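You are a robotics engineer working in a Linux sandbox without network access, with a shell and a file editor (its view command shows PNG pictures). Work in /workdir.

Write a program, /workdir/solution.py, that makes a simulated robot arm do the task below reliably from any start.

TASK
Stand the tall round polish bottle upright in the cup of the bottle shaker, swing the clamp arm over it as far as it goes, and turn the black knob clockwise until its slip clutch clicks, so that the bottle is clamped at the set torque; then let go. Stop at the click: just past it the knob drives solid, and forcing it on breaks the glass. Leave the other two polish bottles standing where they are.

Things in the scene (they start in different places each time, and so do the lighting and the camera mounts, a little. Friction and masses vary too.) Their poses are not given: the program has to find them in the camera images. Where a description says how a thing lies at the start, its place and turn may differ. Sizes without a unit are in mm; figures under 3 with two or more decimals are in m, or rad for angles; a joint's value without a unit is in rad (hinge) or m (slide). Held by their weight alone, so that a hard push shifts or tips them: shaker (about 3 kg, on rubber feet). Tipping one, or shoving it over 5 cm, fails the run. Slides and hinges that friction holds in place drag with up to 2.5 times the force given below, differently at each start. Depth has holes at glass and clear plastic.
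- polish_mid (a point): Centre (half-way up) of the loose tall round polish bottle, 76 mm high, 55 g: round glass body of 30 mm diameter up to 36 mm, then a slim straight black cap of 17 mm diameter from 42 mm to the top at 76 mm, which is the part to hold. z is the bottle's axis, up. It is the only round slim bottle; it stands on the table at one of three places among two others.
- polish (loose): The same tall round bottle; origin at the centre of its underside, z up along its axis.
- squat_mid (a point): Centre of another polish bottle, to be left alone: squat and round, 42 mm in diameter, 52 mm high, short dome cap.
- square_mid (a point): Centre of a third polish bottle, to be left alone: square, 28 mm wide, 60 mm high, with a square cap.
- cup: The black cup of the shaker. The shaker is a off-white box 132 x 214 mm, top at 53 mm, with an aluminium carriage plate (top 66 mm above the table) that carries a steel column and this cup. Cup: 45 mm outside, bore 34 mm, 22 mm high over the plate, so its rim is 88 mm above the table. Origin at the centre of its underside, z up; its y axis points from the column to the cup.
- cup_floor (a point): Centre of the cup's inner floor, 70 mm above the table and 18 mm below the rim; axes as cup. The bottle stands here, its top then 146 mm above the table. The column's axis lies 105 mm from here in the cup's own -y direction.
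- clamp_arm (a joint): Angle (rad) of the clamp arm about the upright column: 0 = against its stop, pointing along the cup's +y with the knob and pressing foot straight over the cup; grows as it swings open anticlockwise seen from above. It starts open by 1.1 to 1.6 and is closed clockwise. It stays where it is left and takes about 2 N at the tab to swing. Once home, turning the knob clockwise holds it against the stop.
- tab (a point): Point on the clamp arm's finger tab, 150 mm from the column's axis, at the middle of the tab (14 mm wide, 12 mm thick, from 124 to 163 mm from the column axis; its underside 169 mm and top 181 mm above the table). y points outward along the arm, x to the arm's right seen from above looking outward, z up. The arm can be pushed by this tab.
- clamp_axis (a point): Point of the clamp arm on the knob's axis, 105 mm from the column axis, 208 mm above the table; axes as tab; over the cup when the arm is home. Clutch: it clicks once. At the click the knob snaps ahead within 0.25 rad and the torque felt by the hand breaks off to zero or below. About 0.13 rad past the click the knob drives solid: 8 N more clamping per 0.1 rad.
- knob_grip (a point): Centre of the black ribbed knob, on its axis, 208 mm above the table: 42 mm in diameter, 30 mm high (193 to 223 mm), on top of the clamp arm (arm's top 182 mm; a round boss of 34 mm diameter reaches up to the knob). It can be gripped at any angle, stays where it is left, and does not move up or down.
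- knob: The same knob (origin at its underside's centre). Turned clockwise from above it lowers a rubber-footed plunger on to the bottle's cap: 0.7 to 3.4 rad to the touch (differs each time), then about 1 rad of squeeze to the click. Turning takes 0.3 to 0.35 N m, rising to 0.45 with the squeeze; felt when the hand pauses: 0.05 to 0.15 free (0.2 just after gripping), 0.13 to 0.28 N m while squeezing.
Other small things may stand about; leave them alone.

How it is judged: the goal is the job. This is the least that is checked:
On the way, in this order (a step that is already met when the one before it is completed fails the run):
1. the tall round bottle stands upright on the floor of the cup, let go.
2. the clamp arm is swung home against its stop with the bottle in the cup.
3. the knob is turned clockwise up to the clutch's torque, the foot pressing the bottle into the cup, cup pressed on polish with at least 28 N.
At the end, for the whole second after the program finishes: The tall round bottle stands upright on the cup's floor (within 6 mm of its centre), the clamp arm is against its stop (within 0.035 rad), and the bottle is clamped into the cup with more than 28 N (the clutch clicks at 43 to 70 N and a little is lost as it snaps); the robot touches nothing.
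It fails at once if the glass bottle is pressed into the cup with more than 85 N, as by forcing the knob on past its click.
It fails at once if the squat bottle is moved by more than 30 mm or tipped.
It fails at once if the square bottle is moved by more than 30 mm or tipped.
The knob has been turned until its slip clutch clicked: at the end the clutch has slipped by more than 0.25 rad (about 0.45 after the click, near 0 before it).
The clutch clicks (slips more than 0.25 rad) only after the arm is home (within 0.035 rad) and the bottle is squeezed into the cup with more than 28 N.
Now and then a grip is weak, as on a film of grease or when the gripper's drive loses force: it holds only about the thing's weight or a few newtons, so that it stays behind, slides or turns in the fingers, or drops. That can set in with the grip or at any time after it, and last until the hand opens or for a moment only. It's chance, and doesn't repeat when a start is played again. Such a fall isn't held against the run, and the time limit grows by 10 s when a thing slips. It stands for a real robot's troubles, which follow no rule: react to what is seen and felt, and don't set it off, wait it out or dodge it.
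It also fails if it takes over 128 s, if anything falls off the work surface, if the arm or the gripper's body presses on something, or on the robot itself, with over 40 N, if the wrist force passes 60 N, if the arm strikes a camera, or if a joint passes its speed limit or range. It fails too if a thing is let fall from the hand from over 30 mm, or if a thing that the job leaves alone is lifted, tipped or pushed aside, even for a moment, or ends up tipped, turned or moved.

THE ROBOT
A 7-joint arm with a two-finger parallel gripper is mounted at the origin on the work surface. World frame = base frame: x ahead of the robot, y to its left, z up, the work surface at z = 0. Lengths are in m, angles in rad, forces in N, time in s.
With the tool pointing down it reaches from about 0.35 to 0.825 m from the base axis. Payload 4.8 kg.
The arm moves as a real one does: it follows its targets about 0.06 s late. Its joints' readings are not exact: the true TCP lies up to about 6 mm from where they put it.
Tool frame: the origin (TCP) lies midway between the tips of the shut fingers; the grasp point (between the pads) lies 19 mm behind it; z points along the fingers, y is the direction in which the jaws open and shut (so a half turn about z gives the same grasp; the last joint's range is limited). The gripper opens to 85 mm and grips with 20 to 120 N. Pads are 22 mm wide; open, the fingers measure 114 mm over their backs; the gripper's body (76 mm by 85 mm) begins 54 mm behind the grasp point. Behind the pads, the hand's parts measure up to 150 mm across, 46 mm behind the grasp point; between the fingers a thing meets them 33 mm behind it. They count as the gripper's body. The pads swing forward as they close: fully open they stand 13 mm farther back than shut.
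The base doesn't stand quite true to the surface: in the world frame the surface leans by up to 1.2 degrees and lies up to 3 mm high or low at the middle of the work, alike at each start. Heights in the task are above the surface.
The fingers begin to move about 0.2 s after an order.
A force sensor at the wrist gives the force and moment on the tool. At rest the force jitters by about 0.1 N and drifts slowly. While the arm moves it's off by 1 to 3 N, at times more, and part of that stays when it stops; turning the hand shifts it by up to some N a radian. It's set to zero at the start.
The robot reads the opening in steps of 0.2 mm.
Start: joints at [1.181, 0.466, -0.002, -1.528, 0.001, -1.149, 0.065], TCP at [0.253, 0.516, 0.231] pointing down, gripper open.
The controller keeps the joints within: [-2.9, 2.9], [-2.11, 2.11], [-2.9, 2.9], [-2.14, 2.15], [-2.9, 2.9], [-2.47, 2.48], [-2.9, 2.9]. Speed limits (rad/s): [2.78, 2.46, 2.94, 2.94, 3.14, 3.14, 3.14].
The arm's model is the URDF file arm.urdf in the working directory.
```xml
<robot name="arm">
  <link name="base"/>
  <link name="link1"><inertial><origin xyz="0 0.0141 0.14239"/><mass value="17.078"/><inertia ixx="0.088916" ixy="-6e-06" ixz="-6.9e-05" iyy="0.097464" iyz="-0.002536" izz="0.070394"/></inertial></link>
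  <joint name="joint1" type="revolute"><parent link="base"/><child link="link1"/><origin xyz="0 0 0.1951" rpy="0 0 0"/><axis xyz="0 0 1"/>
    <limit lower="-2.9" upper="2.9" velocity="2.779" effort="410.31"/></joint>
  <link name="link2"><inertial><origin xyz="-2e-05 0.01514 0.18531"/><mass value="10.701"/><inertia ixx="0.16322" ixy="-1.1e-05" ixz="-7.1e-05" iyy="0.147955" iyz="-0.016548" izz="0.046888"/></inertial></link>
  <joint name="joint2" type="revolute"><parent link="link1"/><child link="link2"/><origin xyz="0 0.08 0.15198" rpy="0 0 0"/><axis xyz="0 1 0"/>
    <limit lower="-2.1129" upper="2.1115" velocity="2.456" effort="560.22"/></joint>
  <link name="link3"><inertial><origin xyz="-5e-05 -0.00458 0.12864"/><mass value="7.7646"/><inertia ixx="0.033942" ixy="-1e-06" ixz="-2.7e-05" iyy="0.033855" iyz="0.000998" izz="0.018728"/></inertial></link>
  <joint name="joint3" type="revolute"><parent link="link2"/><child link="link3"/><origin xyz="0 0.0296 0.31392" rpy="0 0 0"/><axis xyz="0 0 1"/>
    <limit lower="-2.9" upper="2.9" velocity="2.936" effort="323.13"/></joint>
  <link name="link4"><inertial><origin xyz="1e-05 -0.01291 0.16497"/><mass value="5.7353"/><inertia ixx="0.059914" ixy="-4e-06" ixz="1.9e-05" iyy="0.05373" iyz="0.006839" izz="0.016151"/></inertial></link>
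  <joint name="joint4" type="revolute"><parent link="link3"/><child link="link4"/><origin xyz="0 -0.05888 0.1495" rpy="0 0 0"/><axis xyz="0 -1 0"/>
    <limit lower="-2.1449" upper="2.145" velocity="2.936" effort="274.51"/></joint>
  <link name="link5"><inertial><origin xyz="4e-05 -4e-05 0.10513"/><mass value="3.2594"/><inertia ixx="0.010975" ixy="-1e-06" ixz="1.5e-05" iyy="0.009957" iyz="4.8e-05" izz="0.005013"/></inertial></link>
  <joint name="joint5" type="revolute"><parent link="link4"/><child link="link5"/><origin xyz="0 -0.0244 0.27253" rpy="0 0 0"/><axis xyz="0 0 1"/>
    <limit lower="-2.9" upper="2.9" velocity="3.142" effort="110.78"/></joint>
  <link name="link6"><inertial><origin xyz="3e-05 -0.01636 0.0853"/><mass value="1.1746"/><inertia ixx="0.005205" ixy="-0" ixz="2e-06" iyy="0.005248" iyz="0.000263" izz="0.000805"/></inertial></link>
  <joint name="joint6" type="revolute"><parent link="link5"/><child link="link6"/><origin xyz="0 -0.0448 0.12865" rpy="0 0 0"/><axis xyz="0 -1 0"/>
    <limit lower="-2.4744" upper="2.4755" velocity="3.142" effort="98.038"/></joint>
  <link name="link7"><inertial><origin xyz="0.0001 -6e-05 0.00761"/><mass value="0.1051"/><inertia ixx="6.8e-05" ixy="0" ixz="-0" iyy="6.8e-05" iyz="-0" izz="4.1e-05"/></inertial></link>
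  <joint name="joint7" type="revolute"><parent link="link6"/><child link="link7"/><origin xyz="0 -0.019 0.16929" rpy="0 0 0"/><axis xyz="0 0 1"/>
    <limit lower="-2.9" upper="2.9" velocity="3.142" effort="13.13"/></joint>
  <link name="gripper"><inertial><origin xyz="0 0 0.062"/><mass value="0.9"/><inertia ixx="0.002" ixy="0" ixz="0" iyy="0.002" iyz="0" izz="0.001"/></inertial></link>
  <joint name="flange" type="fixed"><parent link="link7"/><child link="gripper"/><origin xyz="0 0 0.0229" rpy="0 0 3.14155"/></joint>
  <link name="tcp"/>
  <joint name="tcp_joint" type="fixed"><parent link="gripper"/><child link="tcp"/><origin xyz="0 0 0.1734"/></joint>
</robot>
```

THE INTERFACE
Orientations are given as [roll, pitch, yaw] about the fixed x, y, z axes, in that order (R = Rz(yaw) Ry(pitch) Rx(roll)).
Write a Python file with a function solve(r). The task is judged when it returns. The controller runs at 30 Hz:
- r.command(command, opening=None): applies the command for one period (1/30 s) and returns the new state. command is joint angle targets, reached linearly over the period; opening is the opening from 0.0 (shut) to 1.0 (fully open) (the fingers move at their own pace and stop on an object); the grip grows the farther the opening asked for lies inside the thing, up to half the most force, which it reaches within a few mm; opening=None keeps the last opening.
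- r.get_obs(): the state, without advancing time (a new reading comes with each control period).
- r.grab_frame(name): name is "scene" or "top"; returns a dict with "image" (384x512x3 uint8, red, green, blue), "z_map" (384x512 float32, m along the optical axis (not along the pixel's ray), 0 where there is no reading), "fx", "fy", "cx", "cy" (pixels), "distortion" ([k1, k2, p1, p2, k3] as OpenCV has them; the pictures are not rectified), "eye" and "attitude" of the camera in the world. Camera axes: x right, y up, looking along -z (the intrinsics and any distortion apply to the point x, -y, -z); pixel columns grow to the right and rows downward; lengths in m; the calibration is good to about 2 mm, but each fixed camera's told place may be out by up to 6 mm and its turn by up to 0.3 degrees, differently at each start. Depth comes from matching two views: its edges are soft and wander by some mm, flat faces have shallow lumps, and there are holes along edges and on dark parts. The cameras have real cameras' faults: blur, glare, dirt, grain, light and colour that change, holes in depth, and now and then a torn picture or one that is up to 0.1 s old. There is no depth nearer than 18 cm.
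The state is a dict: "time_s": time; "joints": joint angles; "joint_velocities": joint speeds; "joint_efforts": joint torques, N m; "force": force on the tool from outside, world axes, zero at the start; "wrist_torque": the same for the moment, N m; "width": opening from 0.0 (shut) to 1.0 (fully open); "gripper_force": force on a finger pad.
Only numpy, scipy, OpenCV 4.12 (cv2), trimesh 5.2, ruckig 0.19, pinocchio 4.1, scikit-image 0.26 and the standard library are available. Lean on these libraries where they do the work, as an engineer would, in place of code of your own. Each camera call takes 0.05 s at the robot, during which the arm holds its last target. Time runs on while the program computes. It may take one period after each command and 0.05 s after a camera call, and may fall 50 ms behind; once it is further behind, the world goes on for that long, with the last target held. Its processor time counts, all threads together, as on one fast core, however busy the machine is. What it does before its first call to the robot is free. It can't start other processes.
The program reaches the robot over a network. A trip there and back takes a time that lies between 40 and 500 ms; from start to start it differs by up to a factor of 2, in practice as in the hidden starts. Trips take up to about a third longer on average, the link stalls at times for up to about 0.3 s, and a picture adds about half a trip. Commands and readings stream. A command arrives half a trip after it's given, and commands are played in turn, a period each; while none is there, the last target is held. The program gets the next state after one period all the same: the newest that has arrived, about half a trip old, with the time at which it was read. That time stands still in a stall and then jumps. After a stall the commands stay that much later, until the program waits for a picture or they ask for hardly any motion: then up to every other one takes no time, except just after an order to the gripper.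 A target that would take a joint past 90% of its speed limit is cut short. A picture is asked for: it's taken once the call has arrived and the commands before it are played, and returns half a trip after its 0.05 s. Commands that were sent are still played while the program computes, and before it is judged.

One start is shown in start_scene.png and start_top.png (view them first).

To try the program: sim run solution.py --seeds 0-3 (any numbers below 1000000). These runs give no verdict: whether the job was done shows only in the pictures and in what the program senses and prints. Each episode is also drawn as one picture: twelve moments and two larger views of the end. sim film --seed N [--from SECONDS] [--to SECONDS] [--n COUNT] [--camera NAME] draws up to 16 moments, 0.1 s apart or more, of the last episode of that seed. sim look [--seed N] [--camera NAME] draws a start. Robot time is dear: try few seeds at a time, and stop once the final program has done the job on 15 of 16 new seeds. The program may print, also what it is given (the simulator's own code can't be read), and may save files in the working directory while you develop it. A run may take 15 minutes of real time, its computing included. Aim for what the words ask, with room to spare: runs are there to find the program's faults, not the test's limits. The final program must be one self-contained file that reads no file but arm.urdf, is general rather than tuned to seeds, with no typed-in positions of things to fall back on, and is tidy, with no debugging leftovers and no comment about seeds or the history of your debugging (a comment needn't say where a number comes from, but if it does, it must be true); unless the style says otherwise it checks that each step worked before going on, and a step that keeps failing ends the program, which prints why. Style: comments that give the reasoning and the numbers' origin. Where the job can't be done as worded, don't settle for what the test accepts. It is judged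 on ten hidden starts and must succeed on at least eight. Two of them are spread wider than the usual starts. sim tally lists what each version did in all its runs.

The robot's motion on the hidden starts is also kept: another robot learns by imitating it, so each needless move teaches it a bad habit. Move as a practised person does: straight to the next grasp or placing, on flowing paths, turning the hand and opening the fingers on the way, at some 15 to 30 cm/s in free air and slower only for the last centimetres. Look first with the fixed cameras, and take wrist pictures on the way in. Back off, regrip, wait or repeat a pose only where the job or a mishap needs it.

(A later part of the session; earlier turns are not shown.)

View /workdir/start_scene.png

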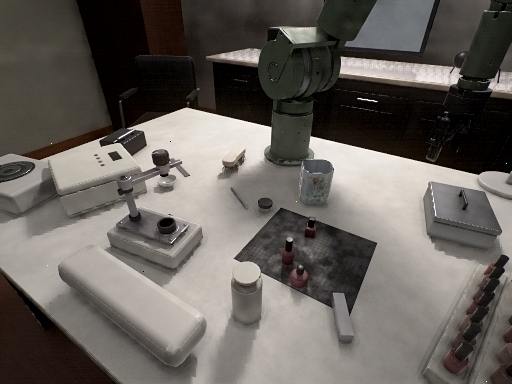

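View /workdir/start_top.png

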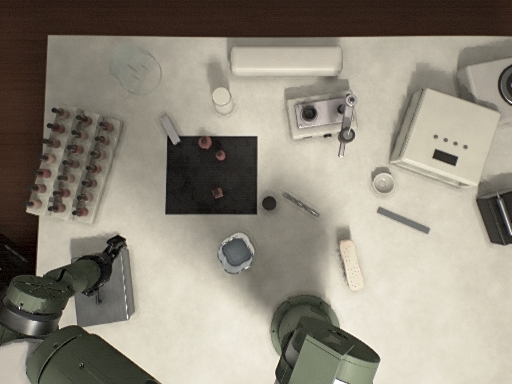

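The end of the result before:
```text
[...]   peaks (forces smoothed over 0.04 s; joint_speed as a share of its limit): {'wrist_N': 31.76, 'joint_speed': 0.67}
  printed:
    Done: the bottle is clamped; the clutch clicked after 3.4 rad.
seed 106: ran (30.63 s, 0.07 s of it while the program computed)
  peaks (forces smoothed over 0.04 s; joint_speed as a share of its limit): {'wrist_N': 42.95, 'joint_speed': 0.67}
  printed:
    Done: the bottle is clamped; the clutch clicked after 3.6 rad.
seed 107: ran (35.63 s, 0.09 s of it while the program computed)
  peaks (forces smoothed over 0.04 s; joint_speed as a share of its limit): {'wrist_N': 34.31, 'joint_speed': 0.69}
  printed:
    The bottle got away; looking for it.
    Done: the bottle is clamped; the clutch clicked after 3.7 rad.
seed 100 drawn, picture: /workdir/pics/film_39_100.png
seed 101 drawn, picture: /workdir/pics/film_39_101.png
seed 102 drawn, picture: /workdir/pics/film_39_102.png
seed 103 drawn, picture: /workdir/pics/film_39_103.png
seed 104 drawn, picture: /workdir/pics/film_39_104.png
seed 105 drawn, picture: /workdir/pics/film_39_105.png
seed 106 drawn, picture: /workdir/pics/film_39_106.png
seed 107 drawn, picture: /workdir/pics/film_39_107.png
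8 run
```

```bash
cd /workdir && cat solution.py
```

```bash
cd /workdir && sim film --seed 100 --from 9 --to 12 --n 12; sim film --seed 103 --from 8.5 --to 11.3 --n 12; cat wrap.py; sim tally | tail -30
```

```text
"""Stand the tall polish bottle in the shaker's cup, swing the clamp arm home and turn the knob to its click.

Cameras and joint readings are each off by some mm, more than the 2 mm of play in the cup. So the
cameras only bring the hand close. The bottle is then lined up with the cup within one picture, where
those errors cancel, and the cup's floor, the arm's stop and the click are found by touch.
Readings come up to about 0.7 s after the command they answer; every move that ends on a touch is
therefore kept from running more than a harmless distance ahead of the last reading.

Units are m, rad, N and s. Positions are in the table frame: the world frame, levelled to the table.
"""
import cv2
import numpy as np
import pinocchio as pin
from scipy import ndimage
from scipy.optimize import least_squares
from scipy.spatial import cKDTree
from scipy.spatial.transform import Rotation

DT = 1 / 30
UP = np.array([0.0, 0.0, 1.0])

# Sizes from the task's description.
BODY_R, BODY_MID, CAP_R, BOTTLE_H = 0.015, 0.020, 0.0085, 0.076
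PLATE_Z, FLOOR_Z, RIM_Z, CUP_R, BORE_R = 0.066, 0.070, 0.088, 0.0225, 0.017
ARM_LEN, TAB_HALF = 0.105, 0.007
KNOB_LOW, KNOB_TOP, KNOB_R = 0.193, 0.223, 0.021
FULL_OPENING = 0.085

# The table's lean against the base is the same at each start. These are the means of plane fits to
# both cameras' depth over eight starts: dz/dx, dz/dy, and a point where the table lies at z = 0.
TABLE_SLOPE = (-0.008, -0.018)
TABLE_MID = np.array([0.55, 0.08, 0.0])

# The joint readings miss the place the cameras see by much the same at each start. From where the cap
# sat in the pads and where the knob was felt, they run ahead by this turn about the base and this shift.
READING_TURN = -0.007
READING_SHIFT = np.array([0.0025, 0.0005, 0.0])

SENSOR_Z = 0.189      # force sensor above the TCP: moment over force, measured on side contacts
FREE_SPEED = 0.28     # m/s in free air
TURN_SPEED = 2.0      # rad/s of the hand in free air, two thirds of the wrist's limit
BLEND = 0.35          # s over which one leg of a move flows into the next
WOUND = 2.72          # hand's yaw less its bearing from the base that leaves joint 7 just short of its end
HOLD_Z = 0.053        # TCP above the held bottle's base: 23 mm of cap in the pads, 11 mm above the shoulder
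HOVER_Z = RIM_Z + 0.02  # the bottle clears the rim even if it has slid nearly out of the pads
CAP_OPENING = 0.045   # 14 mm of room each side of the cap
CAP_FIRM = 0.012      # far enough inside the cap for the full grip, about 60 N
CAP_LIGHT = 0.0158    # about 27 N: a blocked bottle slides in the pads before the wrist's 60 N
WIDE_OPENING = 0.062  # 10 mm of room each side of the knob
KNOB_FIRM = 0.035     # far enough inside the knob for the full grip
CLEAR_Z = KNOB_TOP + 0.015


class Failure(Exception):
    """A step that cannot be completed."""


def heading(angle):
    return np.array([np.cos(angle), np.sin(angle)])


def bearing(v):
    return np.arctan2(v[1], v[0])


def wrap(angle):
    return (angle + np.pi) % (2 * np.pi) - np.pi


def unit(v):
    return v / (np.linalg.norm(v) + 1e-12)


def tilt_between(a, b):
    return Rotation.align_vectors([b], [a])[0].as_matrix()


def pose(xy, z, yaw, tilt=0.0):
    """A hand pose: the TCP, the bearing of the pads' width, and the fingers' lean towards that bearing."""
    return np.array([xy[0], xy[1], z, yaw, tilt])


def hand_axes(at):
    return Rotation.from_euler("ZXY", [at[3], np.pi, at[4]]).as_matrix()


TABLE_R = tilt_between(UP, [-TABLE_SLOPE[0], -TABLE_SLOPE[1], 1.0])
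TABLE_P = TABLE_MID - TABLE_R @ TABLE_MID
ARM_R = Rotation.from_euler("z", READING_TURN).as_matrix() @ TABLE_R  # the table frame as the joints read it
ARM_P = TABLE_P + READING_SHIFT


# ---------------------------------------------------------------------------------------------- seeing

def in_reach(p):
    """Whether points lie ahead of the robot, about as far out as the hand reaches pointing down."""
    d = np.hypot(p[..., 0], p[..., 1])
    return (d > 0.28) & (d < 0.86) & (p[..., 0] > 0.2)


def solid(profile, sides=48):
    """Points on the surface of an upright round thing, from its (radius, height) profile."""
    ring = heading(2 * np.pi * np.arange(sides) / sides).T
    return np.concatenate([np.c_[r * ring, np.full(sides, z)] for r, z in profile])


# The shapes as the cameras show them. Rounded rims catch the light and drop out of a dark outline,
# and the bottle's red fades towards its base, so some ends lie a few mm inside the true ones.
CUP = solid([(CUP_R, PLATE_Z + 0.001), (CUP_R, RIM_Z - 0.004)])
BORE = solid([(BORE_R, RIM_Z)])
KNOB = solid([(KNOB_R, KNOB_LOW), (KNOB_R, KNOB_TOP - 0.002)])
BODY = solid([(BODY_R, 0.004), (BODY_R, 0.035), (CAP_R, 0.042)])
BODY_IN_CUP = solid([(BODY_R, RIM_Z - FLOOR_Z), (BODY_R, 0.035), (CAP_R, 0.042)])
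CAP = solid([(CAP_R, 0.044), (CAP_R, BOTTLE_H)])


class Camera:
    """A fixed camera and its latest picture, its told pose corrected so that the table comes out level."""

    def __init__(self, r, name):
        self.r, self.name = r, name
        frame = r.grab_frame(name)
        self.K = np.array([[frame["fx"], 0, frame["cx"]], [0, frame["fy"], frame["cy"]], [0, 0, 1.0]])
        self.distortion = np.asarray(frame["distortion"], float)
        self.R = TABLE_R.T @ Rotation.from_euler("xyz", frame["attitude"]).as_matrix() @ np.diag([1.0, -1, -1])
        self.eye = TABLE_R.T @ (frame["eye"] - TABLE_P)
        rows, cols = frame["z_map"].shape
        self.rays = self.rays_of(np.dstack(np.meshgrid(np.arange(cols), np.arange(rows)))).astype(np.float32)
        self.depth_scale = 1.0
        self.load(frame)
        self.level()
        self.load(frame)

    def level(self):
        p = self.points[::3, ::3].reshape(-1, 3)
        p = p[in_reach(p) & (np.abs(p[:, 1]) < 0.5) & (np.abs(p[:, 2]) < 0.03)]
        A = np.c_[p[:, :2] - TABLE_MID[:2], np.ones(len(p))]
        keep = np.ones(len(p), bool)
        for tolerance in (0.015, 0.008, 0.005, 0.004, 0.004):  # narrowing down to twice the depth noise
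            plane = np.linalg.lstsq(A[keep], p[keep, 2], rcond=None)[0]
            keep = np.abs(A @ plane - p[:, 2]) < tolerance
        turn = tilt_between([-plane[0], -plane[1], 1.0], UP)
        self.R = turn @ self.R
        # A table seen too high or low may be the fault of the told place or of the depth: half to each.
        seen_height = (turn @ (self.eye - TABLE_MID - plane[2] * UP))[2]
        self.eye[2] = (self.eye[2] + seen_height) / 2
        self.depth_scale = self.eye[2] / seen_height

    def look(self):
        self.load(self.r.grab_frame(self.name))

    def load(self, frame):
        depth = np.where(frame["z_map"] > 0, frame["z_map"] * self.depth_scale, np.nan).astype(np.float32)
        self.points = self.eye.astype(np.float32) + cv2.transform(self.rays, self.R) * depth[..., None]
        self.height = self.points[..., 2]
        rgb = frame["image"].astype(np.float32)
        table = rgb[::4, ::4][(np.abs(self.height[::4, ::4]) < 0.01) & in_reach(self.points[::4, ::4])]
        rgb *= 200 / np.percentile(table, 60, axis=0)  # the white table sets exposure and colour balance
        self.grey = rgb @ np.float32([0.3, 0.5, 0.2])
        self.red = rgb @ np.float32([1.0, -1.4, 0.4])  # near zero for grey, beige and bluish glare

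    def rays_of(self, px):
        px = np.asarray(px, float)
        flat = cv2.undistortPoints(px.reshape(-1, 1, 2), self.K, self.distortion).reshape(px.shape)
        return np.concatenate([flat, np.ones_like(flat[..., :1])], -1)

    def project(self, p):
        local = (np.asarray(p, float) - self.eye) @ self.R
        px = cv2.projectPoints(local.reshape(-1, 3), np.zeros(3), np.zeros(3), self.K, self.distortion)[0]
        return px.reshape(local.shape[:-1] + (2,))

    def locate(self, px, z):
        """Where a pixel's ray crosses the height z."""
        ray = self.R @ self.rays_of(px)
        return (self.eye + ray * (z - self.eye[2]) / ray[2])[:2]

    def sample(self, image, p):
        px = self.project(p)
        return ndimage.map_coordinates(image, [px[..., 1], px[..., 0]], order=0, mode="nearest")

    def heights_near(self, xy, inner, outer):
        u, v = np.maximum(np.round(self.project([*xy, 0.03])).astype(int) - 45, 0)
        p = self.points[v:v + 90, u:u + 90].reshape(-1, 3)
        d = np.linalg.norm(p[:, :2] - xy, axis=1)
        return p[(d >= inner) & (d < outer), 2]

    def top_near(self, xy):
        """Height of a bottle-sized thing at xy, passing over stray points and a hand above it."""
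        heights = self.heights_near(xy, 0, 0.022)
        return np.sort(np.r_[np.zeros(4), heights[heights < 0.11]])[-4]

    def obstacles(self, bottle):
        """Points on everything that stands on the table, except the bottle at that place."""
        p = self.points[(self.height > 0.02) & (self.height < 0.25)]
        return p[in_reach(p) & (np.linalg.norm(p[:, :2] - bottle, axis=1) > 0.027)]

    def fit_outline(self, shape, xy, reaches=(4.0, 2.5, 2.0), lower_edge=False):
        """Slide a dark upright shape, or the lower edge of a light one, onto the picture's edges.

        Searches within each of the reaches (pixels) in turn. Returns the shape's place and the share of
        its outline that found an edge.
        """
        z = shape[:, 2].mean()
        brightness = np.sqrt(self.grey) * (-1 if lower_edge else 1)
        # The unknowns are the shift right, the shift down and a swelling from blur. A lower edge tells
        # only the shift down, so the other two are held.
        hold = np.array([1.0, 0, 100] if lower_edge else [0, 0, 1.0])
        for reach in reaches:
            hull = cv2.convexHull(self.project(shape + [*xy, 0]).astype(np.float32))[:, 0]
            hull = np.vstack([hull, hull[:1]])
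            run = np.r_[0, np.cumsum(np.linalg.norm(np.diff(hull, axis=0), axis=1))]
            s = np.linspace(0, run[-1], 64, endpoint=False)
            edge = np.c_[np.interp(s, run, hull[:, 0]), np.interp(s, run, hull[:, 1])]
            tangent = np.roll(edge, -1, 0) - np.roll(edge, 1, 0)
            normal = np.c_[tangent[:, 1], -tangent[:, 0]] / np.linalg.norm(tangent, axis=1)[:, None]
            if lower_edge:
                edge, normal = edge[normal[:, 1] > 0.6], normal[normal[:, 1] > 0.6]
            steps = np.arange(-reach - 1, reach + 1.01, 0.1)
            at = edge[:, None] + normal[:, None] * steps[:, None]
            across = ndimage.map_coordinates(brightness, [at[..., 1], at[..., 0]], order=1, mode="nearest")
            rise = ndimage.gaussian_filter1d(across, 5, axis=1, order=1)[:, 10:-10]
            offset, strength = steps[10:-10][rise.argmax(1)], np.maximum(rise.max(1), 0)
            weight = np.minimum(strength / (np.median(strength) + 1e-9), 1.0)
            A = np.c_[normal, np.ones(len(normal))]
            x = least_squares(lambda x: np.r_[weight * (A @ x - offset), hold * x],
                              [0, np.median(offset) * lower_edge, 0], loss="cauchy", f_scale=0.4).x
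            xy = self.locate(self.project([*xy, z]) + x[:2], z)
        return xy, np.mean((np.abs(A @ x - offset) < 0.7) & (weight > 0.4))

    def match_bottle(self, base, reach, body=BODY, lay=np.eye(3)):
        """Match the red of the tall bottle, turned by lay, within reach pixels of base.

        Returns the base's xy and the correlation.
        """
        zoom, middle = 4, base + BODY_MID * lay[:, 2]
        anchor = self.project(middle)
        centre = np.round(anchor)
        half = int(np.ceil(0.036 * self.K[0, 0] / ((base - self.eye) @ self.R[:, 2])))
        template = np.zeros(((2 * half + 1) * zoom,) * 2, np.uint8)
        for part, value in ((body, 255), (CAP, 0)):
            corners = (self.project(part @ lay.T + base) - centre + half + 0.5) * zoom - 0.5
            cv2.fillConvexPoly(template, cv2.convexHull(np.round(corners * 16).astype(np.int32)), value, shift=4)
        template = cv2.GaussianBlur(template.astype(np.float32), (0, 0), zoom)  # colour is blurred by a pixel
        patch = cv2.getRectSubPix(self.red, (2 * (half + reach) + 1,) * 2, tuple(centre))
        patch = cv2.resize(patch, None, fx=zoom, fy=zoom, interpolation=cv2.INTER_CUBIC)
        _, score, _, at = cv2.minMaxLoc(cv2.matchTemplate(patch, template, cv2.TM_CCOEFF_NORMED))
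        return self.locate(anchor + np.array(at) / zoom - reach, middle[2]) - (middle - base)[:2], score

    def red_spots(self):
        """The places of the twelve reddest bottle-sized blobs within reach."""
        blob = cv2.GaussianBlur(self.red, (0, 0), 2.5) - cv2.GaussianBlur(self.red, (0, 0), 7)
        v, u = np.nonzero((blob == cv2.dilate(blob, np.ones((11, 11)))) & (blob > 3))
        spots = [self.locate((u[i], v[i]), 0.025) for i in np.argsort(-blob[v, u])[:60]]
        return [xy for xy in spots if in_reach(xy)][:12]


def rough_shaker(scene, top):
    """Knob and cup to about 10 mm: the knob by its height, the column along the arm, the cup by its black."""
    p = np.concatenate([cam.points[(cam.height > 0.04) & (cam.height < 0.30)] for cam in (scene, top)])
    p = p[in_reach(p)]

    def layer(low, high):
        return cKDTree(p[(p[:, 2] > low) & (p[:, 2] < high), :2])

    def count(tree, at, radius):
        return tree.query_ball_point(at, radius, return_length=True)

    high = layer(KNOB_LOW + 0.008, KNOB_TOP + 0.012)
    if high.n < 30:
        raise Failure("nothing as high as the knob is seen")
    free_standing = count(layer(0.245, 0.30), high.data, 0.07) < 20  # the robot's own parts go on upward
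    knob = high.data[(count(high, high.data, 0.025) * free_standing).argmax()]
    for _ in range(3):
        knob = high.data[high.query_ball_point(knob, 0.032)].mean(0)

    angles = np.arange(0, 2 * np.pi, 0.04)
    spokes = knob + heading(angles).T[:, None] * np.linspace(0.04, ARM_LEN + 0.01, 6)[:, None]
    column = knob + ARM_LEN * heading(angles[np.sqrt(count(layer(0.160, 0.198), spokes, 0.014)).sum(1).argmax()])

    opened, radius = np.meshgrid(np.arange(0.7, 2.1, 0.02), ARM_LEN + np.arange(-0.016, 0.017, 0.002))
    spots = column + heading(bearing(knob - column) - opened.ravel()).T * radius.reshape(-1, 1)
    dark = sum(cam.sample(cv2.GaussianBlur(cam.grey, (0, 0), 9) - cv2.GaussianBlur(cam.grey, (0, 0), 4),
                          np.c_[spots, np.full(len(spots), (PLATE_Z + RIM_Z) / 2)]) for cam in (scene, top))
    on_plate = count(layer(PLATE_Z - 0.011, RIM_Z + 0.007), spots, 0.015) > 15
    return knob, spots[(dark * on_plate).argmax()]


class Shaker:
    """Where the shaker's cup, column and clamp arm are."""

    def __init__(self, scene, top):
        fits = [[cam.fit_outline(shape, rough) for cam in (scene, top)]
                for shape, rough in zip((KNOB, CUP), rough_shaker(scene, top))]
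        seen = np.array([[xy for xy, _ in thing] for thing in fits])  # knob and cup, by scene and top camera
        good = np.array([[share > 0.45 for _, share in thing] for thing in fits])
        bore, share = scene.fit_outline(BORE, seen[1, 0], (1.5, 1.2))
< truncated lines 297-782 >
...(self, near):
        """A bare spot of table close by, with room all round for a leaning hand."""
        steps = np.arange(-0.2, 0.21, 0.02)
        spots = near + np.dstack(np.meshgrid(steps, steps)).reshape(-1, 2)
        room = np.minimum(cKDTree(self.obstacles[:, :2]).query(spots)[0], 0.13)
        merit = room - 0.15 * np.linalg.norm(spots - near, axis=1)
        for xy in spots[np.argsort(-merit)]:
            # Flat things such as a pen are too low to count as obstacles, but they show in the scene camera.
            if 0.45 < np.linalg.norm(xy) < 0.62 and 0 < self.scene.top_near(xy) < 0.005:
                return xy
        raise Failure("there is no free spot to stand the bottle on")

    def transfer_legs(self, take, put):
        """The legs to the lying bottle's cap, from there to just above the put pose, and away again."""
        def backed(at, distance):
            return at - np.r_[distance * hand_axes(at)[:, 2], 0, 0]

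        over, away = backed(take, 0.08), backed(put, 0.03)
        high = max(height_along(self.obstacles, over[:2], put[:2], 0.06) + 0.07, 0.13)
        return ([(pose(over, CLEAR_Z, *take[3:]), FREE_SPEED), (over, 0.2), (backed(take, 0.015), 0.1), (take, 0.03)],
                [(backed(take, 0.02), 0.1), (over, 0.2), (pose(over, high, *take[3:]), 0.2),
                 (pose(put, high, *put[3:]), 0.2), (pose(put, put[2] + 0.008, *put[3:]), 0.12)],
                [(away, 0.1), (pose(away, 0.13, *put[3:]), 0.2), (pose(put, 0.15, put[3]), 0.2)])

    def plan_transfer(self, cap, cap_bearing, site, leans, turn_by):
        """Legs that take the lying bottle's cap at one of the leans and pitch it by turn_by on the way to the site.

        Of the leans and swings that keep clear of other things, takes the best that the arm can follow.
        Returns the legs and the cap's bearing at the site, or None.
        """
        options = []
        for lean in leans:
            low = 0.004 + 0.012 * np.sin(lean)  # the pads' lower corners stay 4 mm above the table
            put_z = HOLD_Z + 0.001 if turn_by else low
            take_room = hand_room(self.obstacles, pose(cap, low, cap_bearing + np.pi, lean))
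            for swing in np.arange(-3, 3.1, 0.5) if take_room > 0.003 else ():
                ends = cap_bearing + np.pi + swing
                room = min(take_room, hand_room(self.obstacles, pose(site, put_z, ends, lean - turn_by)))
                cost = 0.001 * abs(swing) - 0.004 * lean
                if not turn_by:  # laid down again: side on to the robot suits the leaning grasp that follows
                    room = min(room, hand_room(self.obstacles, pose(site, 0.013, ends, 0.8)))
                    cost = 0.01 * abs(np.cos(ends - bearing(site)))
                for side in (1, -1) if room > 0.003 else ():  # either half turn of the hand gives the same grasp
                    yaw = bearing(cap) + wrap(cap_bearing + (side > 0) * np.pi - bearing(cap))
                    take = pose(cap, low, yaw, side * lean)
                    put = pose(site, put_z, yaw + swing, side * (lean - turn_by))
                    options.append((cost - room + 0.001 * abs(yaw - self.robot.target[3]), take, put))
        for _, take, put in sorted(options, key=lambda option: option[0]):
            legs = self.transfer_legs(take, put)
            if self.robot.can_follow(sum(legs, [])):
                return legs, put[3] + cap_bearing - take[3]
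        return None

    def transfer(self, legs):
        """Take the lying bottle along the legs and set it down by touch; returns False if it gets away."""
        robot = self.robot
        force0 = robot.force.copy()
        robot.move(legs[0], abort=lambda: robot.pose[2] < 0.04 and robot.force[2] - force0[2] > 10)
        if not (self.grip_cap() and robot.move(legs[1], abort=self.empty_handed)):
            robot.opening = CAP_OPENING
            robot.move([(pose(robot.target, CLEAR_Z, *robot.target[3:]), 0.2),
                        (pose(robot.target, CLEAR_Z, robot.target[3]), 0.2)])
            return False
        robot.opening = CAP_LIGHT
        robot.wait(1.0, lambda: robot.pose[2] < robot.target[2] + 0.002)
        force0, lowest = robot.force.copy(), max(robot.target[2] - 0.018, 0.002)
        while robot.force[2] - force0[2] < 2 and robot.target[2] > lowest:
            robot.step(robot.target - pose((0, 0), 0.005 * DT, 0))
        robot.opening = CAP_OPENING
        robot.wait(0.4)
        return robot.move(legs[2])

    def stand_up(self, middle, cap_bearing):
        """Stand the lying bottle up, and return where it then stands, or None if it does not.

        The hand takes the cap leaning one way and makes a quarter turn about the jaws' axis, so that it leans
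        the other way when the bottle is upright. If the hand has no room to lean where the bottle lies, it
        first takes it from straight above and lays it down in the open.
        """
        site = self.free_site(middle)
        cap = middle + (HOLD_Z + 0.001 - BODY_MID) * heading(cap_bearing)
        leans = (0.8, 0.55)
        plan = self.plan_transfer(cap, cap_bearing, site, leans, np.pi / 2)
        if plan is None:
            plan = self.plan_transfer(cap, cap_bearing, site, (0.0,), 0.0)
            if plan is not None:
                if not self.transfer(plan[0]):
                    return None
                plan = self.plan_transfer(site, plan[1], site, leans, np.pi / 2)
        if plan is None:
            raise Failure("the fallen bottle lies where the hand cannot get at its cap")
        return self.still_standing(site) if self.transfer(plan[0]) else None

    # ---- the clamp

    def swing_arm(self):
        """Let go of the bottle and push the clamp arm home by its tab; returns the knob's place for the hand."""
        robot, shaker = self.robot, self.shaker
        radius = 0.153  # far enough out for the fingers to pass the knob
        across = heading(shaker.home + np.pi / 2)

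        def astride(ahead):
            """The open hand over the tab, its trailing pad against it, with that much of the arc to go."""
            angle = shaker.home + ahead / radius
            pad = shaker.column + radius * heading(angle) + TAB_HALF * heading(angle + np.pi / 2)
            yaw = min(angle, bearing(shaker.column + radius * heading(shaker.home + shaker.opened)) + WOUND)
            return pose(pad - WIDE_OPENING / 2 * heading(yaw + np.pi / 2), 0.163, yaw)

        released = robot.pose.copy()
        robot.opening = WIDE_OPENING
        robot.wait(0.3)  # the fingers start 0.2 s after the order
        ahead = shaker.opened * radius + 0.016  # come down well behind the tab
        first = astride(ahead)
        off = released[:2] + 0.03 * unit(first[:2] - released[:2])
        robot.move([(pose(released, 0.155, released[3]), 0.15), (pose(off, CLEAR_Z, released[3]), FREE_SPEED),
                    (pose(first, CLEAR_Z, first[3]), FREE_SPEED), (first, 0.17)])

        # The shaker starts to rock at about 9 N here, and the arm may drag with 5 N. So the stop is taken
        # as a rise of 2.5 N over the drag, and is neared at a crawl over the mm by which it is uncertain.
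        speed, drags = 0.0, []
        for _ in range(round(15 / DT)):
            to_go = (robot.pose - astride(0))[:2] @ across
            pad = robot.pose[:2] + WIDE_OPENING / 2 * heading(robot.pose[3] + np.pi / 2)
            push = robot.side_force(robot.moment, -0.011) @ heading(bearing(pad - shaker.column) + np.pi / 2)
            # A stop that comes unusually early has to show itself more plainly.
            if drags and to_go < 0.016 and push > np.median(drags) + (2.5 if to_go < 0.006 else 4):
                return self.knob_place(released, to_go)
            if push > 0.7 and to_go < 0.1:
                drags.append(push)
            if len(drags) > 5 and min(drags[-5:]) > 10:
                raise Failure("the clamp arm is blocked short of its stop")
            if to_go < -0.016:
                break
            speed = min(speed + 0.35 * DT, np.clip(4 * (ahead - 0.006), 0.006, 0.17))
            if ahead > min(0.007, to_go - 0.005):
                ahead -= speed * DT
            robot.step(astride(ahead))
        raise Failure("the clamp arm's stop is not felt")

    def knob_place(self, released, stop):
        """The knob's place by touch: the bottle's release fixed it along the jaws, and the stop across the arm."""
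        jaws, across = heading(released[3] + np.pi / 2), heading(self.shaker.home + np.pi / 2)
        along_jaws = jaws @ (released[:2] - self.shaker.cup)
        if abs(along_jaws) > 0.007:
            along_jaws = 0.0  # more than errors explain: the bottle dropped in before the hand was over the cup
        # Aim 1 mm towards the stop, so that gripping the knob does not pull the arm open.
        return self.shaker.cup + np.linalg.solve([jaws, across], [along_jaws, stop - 0.001])

    def give_way(self, target, force0):
        """Shift the target the way the gripped knob pulls, keeping the arm lightly against its stop."""
        robot = self.robot
        pull = robot.force - force0 - np.r_[3 * heading(self.shaker.home + np.pi / 2), 0]
        pull -= np.clip(pull, -2, 2)  # as much as the reading may be off
        # The shift is counted from where the hand is read to be, as the joints stick for a mm or two.
        # Its size is about the give of hand and shaker: some 6 N per mm sideways and 25 N per mm upward.
        target[:3] += 0.15 * (robot.pose[:3] + pull / [6e3, 6e3, 25e3] - target[:3])

    def grip_knob(self):
        """Close on the knob; returns the force reading from just before the touch, as a zero."""
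        robot = self.robot
        target, force0 = robot.target.copy(), robot.force
        for _ in range(round(2.5 / DT)):
            # Quickly up to the knob, then gently, so that a hand a little off centre does not jolt the shaker.
            robot.opening = max(robot.opening - DT * (0.1 if robot.opening > 0.05 else 0.03), KNOB_FIRM)
            if robot.grip > 1:
                self.give_way(target, force0)
            elif robot.width > 0.052:
                force0 = robot.force
            robot.step(target)
            if robot.width < 2 * KNOB_R and robot.grip > 40:
                break
        if not KNOB_FIRM + 0.002 < robot.width < 2 * KNOB_R + 0.002:
            raise Failure("the knob is not in the fingers")
        robot.weakest_grip = robot.grip
        return force0

    def clamp(self, knob):
        """Go from the tab to the knob, turn it until it clicks, and let go."""
        robot = self.robot
        yaw = bearing(knob) + WOUND  # leaves 5.1 rad of turn for the 4.4 rad that it takes at most
        back = robot.pose + pose(0.008 * heading(self.shaker.home + np.pi / 2), 0.004, 0.0)
        robot.move([(back, 0.05), (pose(back, CLEAR_Z, back[3]), FREE_SPEED), (pose(knob, CLEAR_Z, yaw), FREE_SPEED),
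                    (pose(knob, 0.205, yaw), 0.15), (pose(knob, KNOB_LOW + 0.001, yaw), 0.05)])
        for _ in range(5):
            clicked = self.turn(self.grip_knob(), bearing(knob) - WOUND + 0.3)
            robot.opening = WIDE_OPENING
            if not robot.wait(2.0, lambda: robot.width > 2 * KNOB_R + 0.002):
                raise Failure("the fingers do not open")
            if clicked:
                robot.move([(pose(robot.target, CLEAR_Z + 0.01, robot.target[3]), 0.17)])
                return
            print("The knob needs a new grip.")
            if robot.target[3] < bearing(knob) - WOUND + 1.2:  # the wrist has little turn left
                robot.move([(pose(robot.target, robot.target[2], robot.target[3] + np.pi), FREE_SPEED)])
        raise Failure("the knob does not click")

    def turn(self, force0, last_yaw):
        """Turn the gripped knob clockwise; returns True at the click, False if it needs a new grip.

        As measured, the torque rises to about 0.47 N m, has halved 0.07 rad past that peak, and is about
        -0.2 N m at 0.2 rad. The description's 0.25 + 0.13 rad put the solid drive well beyond that. So the
        target is kept at most 0.27 rad ahead of the last reading, except in the first 1.2 rad, which is less
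        than the shortest turn to the touch and the squeeze together.
        """
        robot = self.robot
        target, first_yaw, before = robot.target.copy(), robot.pose[3], self.turned
        sent, torques, lag, speed = [], [], 0.5, 0.0
        while robot.pose[3] > last_yaw + 0.02:
            self.turned = before + first_yaw - robot.pose[3]
            lead = robot.pose[3] - target[3]
            # The readings lag by as many periods as there are targets that they have not yet reached.
            lag += 0.05 * (max(np.sum(np.array(sent) < robot.pose[3] - 0.002), 4) * DT - lag)
            speed += 0.25 * ((1.1 if self.turned + lead < 0.85 else min(0.2 / lag, 0.7)) - speed)
            if lead < 0.27 or self.turned + lead < 1.2:
                target[3] = max(target[3] - speed * DT, min(last_yaw, target[3]))
            sent.append(target[3])
            self.give_way(target, force0)
            robot.step(target)
            # The torque needs a little turn to build up, and it sags whenever the hand pauses.
            if first_yaw - robot.pose[3] > 0.12 and (robot.turning() or robot.moment[2] < 0):
                torques.append(robot.moment[2])
                peak = max(torques[-30:])
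                if torques[-1] < max(0.15, 0.5 * peak):
                    squeezed = peak > 0.39  # free turning takes up to 0.35 N m
                    outcome = self.follow_through(target, speed, squeezed)
                    if outcome != "holding":
                        return outcome == "clicked"
        return False

    def follow_through(self, target, speed, squeezed):
        """Turn a little past a break in the torque to tell its cause: "clicked", "slipping" or "holding" again."""
        robot = self.robot
        goal, lowest, turning = min(target[3], robot.pose[3] - 0.17), np.inf, [robot.moment[2]]
        for _ in range(round(3.0 / DT)):
            target[3] = max(target[3] - speed * DT, goal)
            robot.step(target)
            lowest = min(lowest, robot.moment[2])
            if robot.turning():
                turning.append(robot.moment[2])
            # Slipping pads still drag, so only the clutch can pull the hand ahead.
            if lowest < (-0.08 if squeezed else -0.15) and target[3] == goal:
                return "clicked"
            if robot.pose[3] < goal + 0.01:
                break
        if np.median(turning[-4:]) > 0.2:
            return "holding"
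        return "clicked" if squeezed and lowest < 0 and robot.weakest_grip > 35 else "slipping"


def solve(r):
    try:
        job = Job(r)
        job.run()
        print(f"Done: the bottle is clamped; the clutch clicked after {job.turned:.1f} rad.")
    except Failure as failure:
        print(f"Stopped: {failure}.")
```

```text
picture: /workdir/pics/part_1_100.png
picture: /workdir/pics/part_2_103.png

_solve=solve
def solve(r):
    import pickle,os,traceback
    np.set_printoptions(precision=4,suppress=True)
    class W:
        def __init__(s): s.log=[];s.frames=[];s.marks=[]
        def get_obs(s): return r.get_obs()
        def command(s,q,opening=None):
            c=[i for m,i in s.marks if m=='carry']
            if INJECT is not None and len(c)==1 and 0<=len(s.log)-c[0]-INJECT<6: opening=.3
            o=r.command(q,opening); s.log.append((np.array(q),opening,o)); return o
        def grab_frame(s,n):
            f=r.grab_frame(n); s.frames.append((n,f,len(s.log))); return f
    w=W(); J=[]
    def hook(n):
        f=getattr(Job,n)
        def g(self,*a):
            J.append(self); w.marks.append((n,len(w.log))); out=f(self,*a)
            if n in('survey','aim','lower','seen_in_cup','swing_arm','turn','find_again','stand_up','still_standing','follow_through') or out is False: print(n,round(len(w.log)/30,1),out[1] if n=='survey' else out,'pose',np.round(self.robot.pose[:3]*1e3,1),'hold',round(getattr(self,'hold_z',0)*1e3,1),'w',round(self.robot.width*1e3,1),round(self.robot.grip,1))
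            if n=='survey': s=out[0]; print(' cup',s.cup,s.cup_seen['top']-s.cup_seen['scene'],round(s.home,2),round(s.opened,2))
            return out
        setattr(Job,n,g)
    for n in 'survey pick carry aim lower seen_in_cup find_again swing_arm clamp grip_knob turn follow_through stand_up still_standing'.split():
        if hasattr(Job,n): hook(n)
    try: _solve(w)
    except Exception: print(traceback.format_exc())
    w.grab_frame('scene')
    w.grab_frame('scene') if 0 else 0
    k=len(os.listdir('/workdir/logs')); print('log',k)
    pickle.dump((w.log,w.frames,w.marks),open(f'/workdir/logs/{k}.pkl','wb'))
if 'TEST' in globals():
    _cr=Robot.can_reach; Robot.can_reach=lambda s,t: abs(t[4])>.15 and _cr(s,t)
    _lo=Job.lower
    def lo(s,xy):
        u=_lo(s,xy); cup=s.shaker.cup_seen['scene']; s.robot.step(s.holding(s.robot.target,s.robot.pose[2]-s.hold_z)); s.look()
        print('scores',s.scene.match_bottle(np.r_[cup,.07],1,BODY_IN_CUP)[1],s.scene.match_bottle(np.r_[cup,.088],3)[1]); return u
    Job.lower=lo
    _st=Robot.step; _tn=Job.turn; N=[0,None]
    def tn(s,*a):
        N[0]+=1; N[1]=0 if N[0]<=2 else None
        o=_tn(s,*a); N[1]=None; return o
    def st(s,t=None):
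        if N[1] is not None:
            N[1]+=1; s.opening=.043 if (N[0]==1 and N[1]>20) or (N[0]==2 and 45<N[1]<50) else KNOB_FIRM
        _st(s,t)
    Job.turn=tn; Robot.step=st
version 1, cap.py: 8 runs, on seeds 0-7; peak wrist force 0 N, highest fall 0 mm, largest shift of a thing to be left alone 0 mm
version 2, dev.py: 1 runs, on seeds 1; peak wrist force 29 N, highest fall 0 mm, largest shift of a thing to be left alone 0 mm
version 3, dev.py: 3 runs, on seeds 2-4; peak wrist force 40 N, highest fall 0 mm, largest shift of a thing to be left alone 0 mm
version 4, dev.py: 2 runs, on seeds 5-6; peak wrist force 56 N, highest fall 0 mm, largest shift of a thing to be left alone 0 mm
version 5, dev.py: 3 runs, on seeds 7-9; peak wrist force 34 N, highest fall 0 mm, largest shift of a thing to be left alone 0 mm
version 6, dev.py: 3 runs, on seeds 10-12; peak wrist force 63 N, highest fall 75 mm, largest shift of a thing to be left alone 0 mm
version 7, dev.py: 3 runs, on seeds 11-13; peak wrist force 43 N, highest fall 82 mm, largest shift of a thing to be left alone 0 mm
version 8, dev.py: 6 runs, on seeds 14-19; peak wrist force 50 N, highest fall 0 mm, largest shift of a thing to be left alone 0 mm
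version 9, dev.py: 2 runs, on seeds 20-21; peak wrist force 30 N, highest fall 0 mm, largest shift of a thing to be left alone 0 mm
version 10, solution.py as it stands: 8 runs, on seeds 100-107; peak wrist force 61 N, highest fall 0 mm, largest shift of a thing to be left alone 0 mm
```

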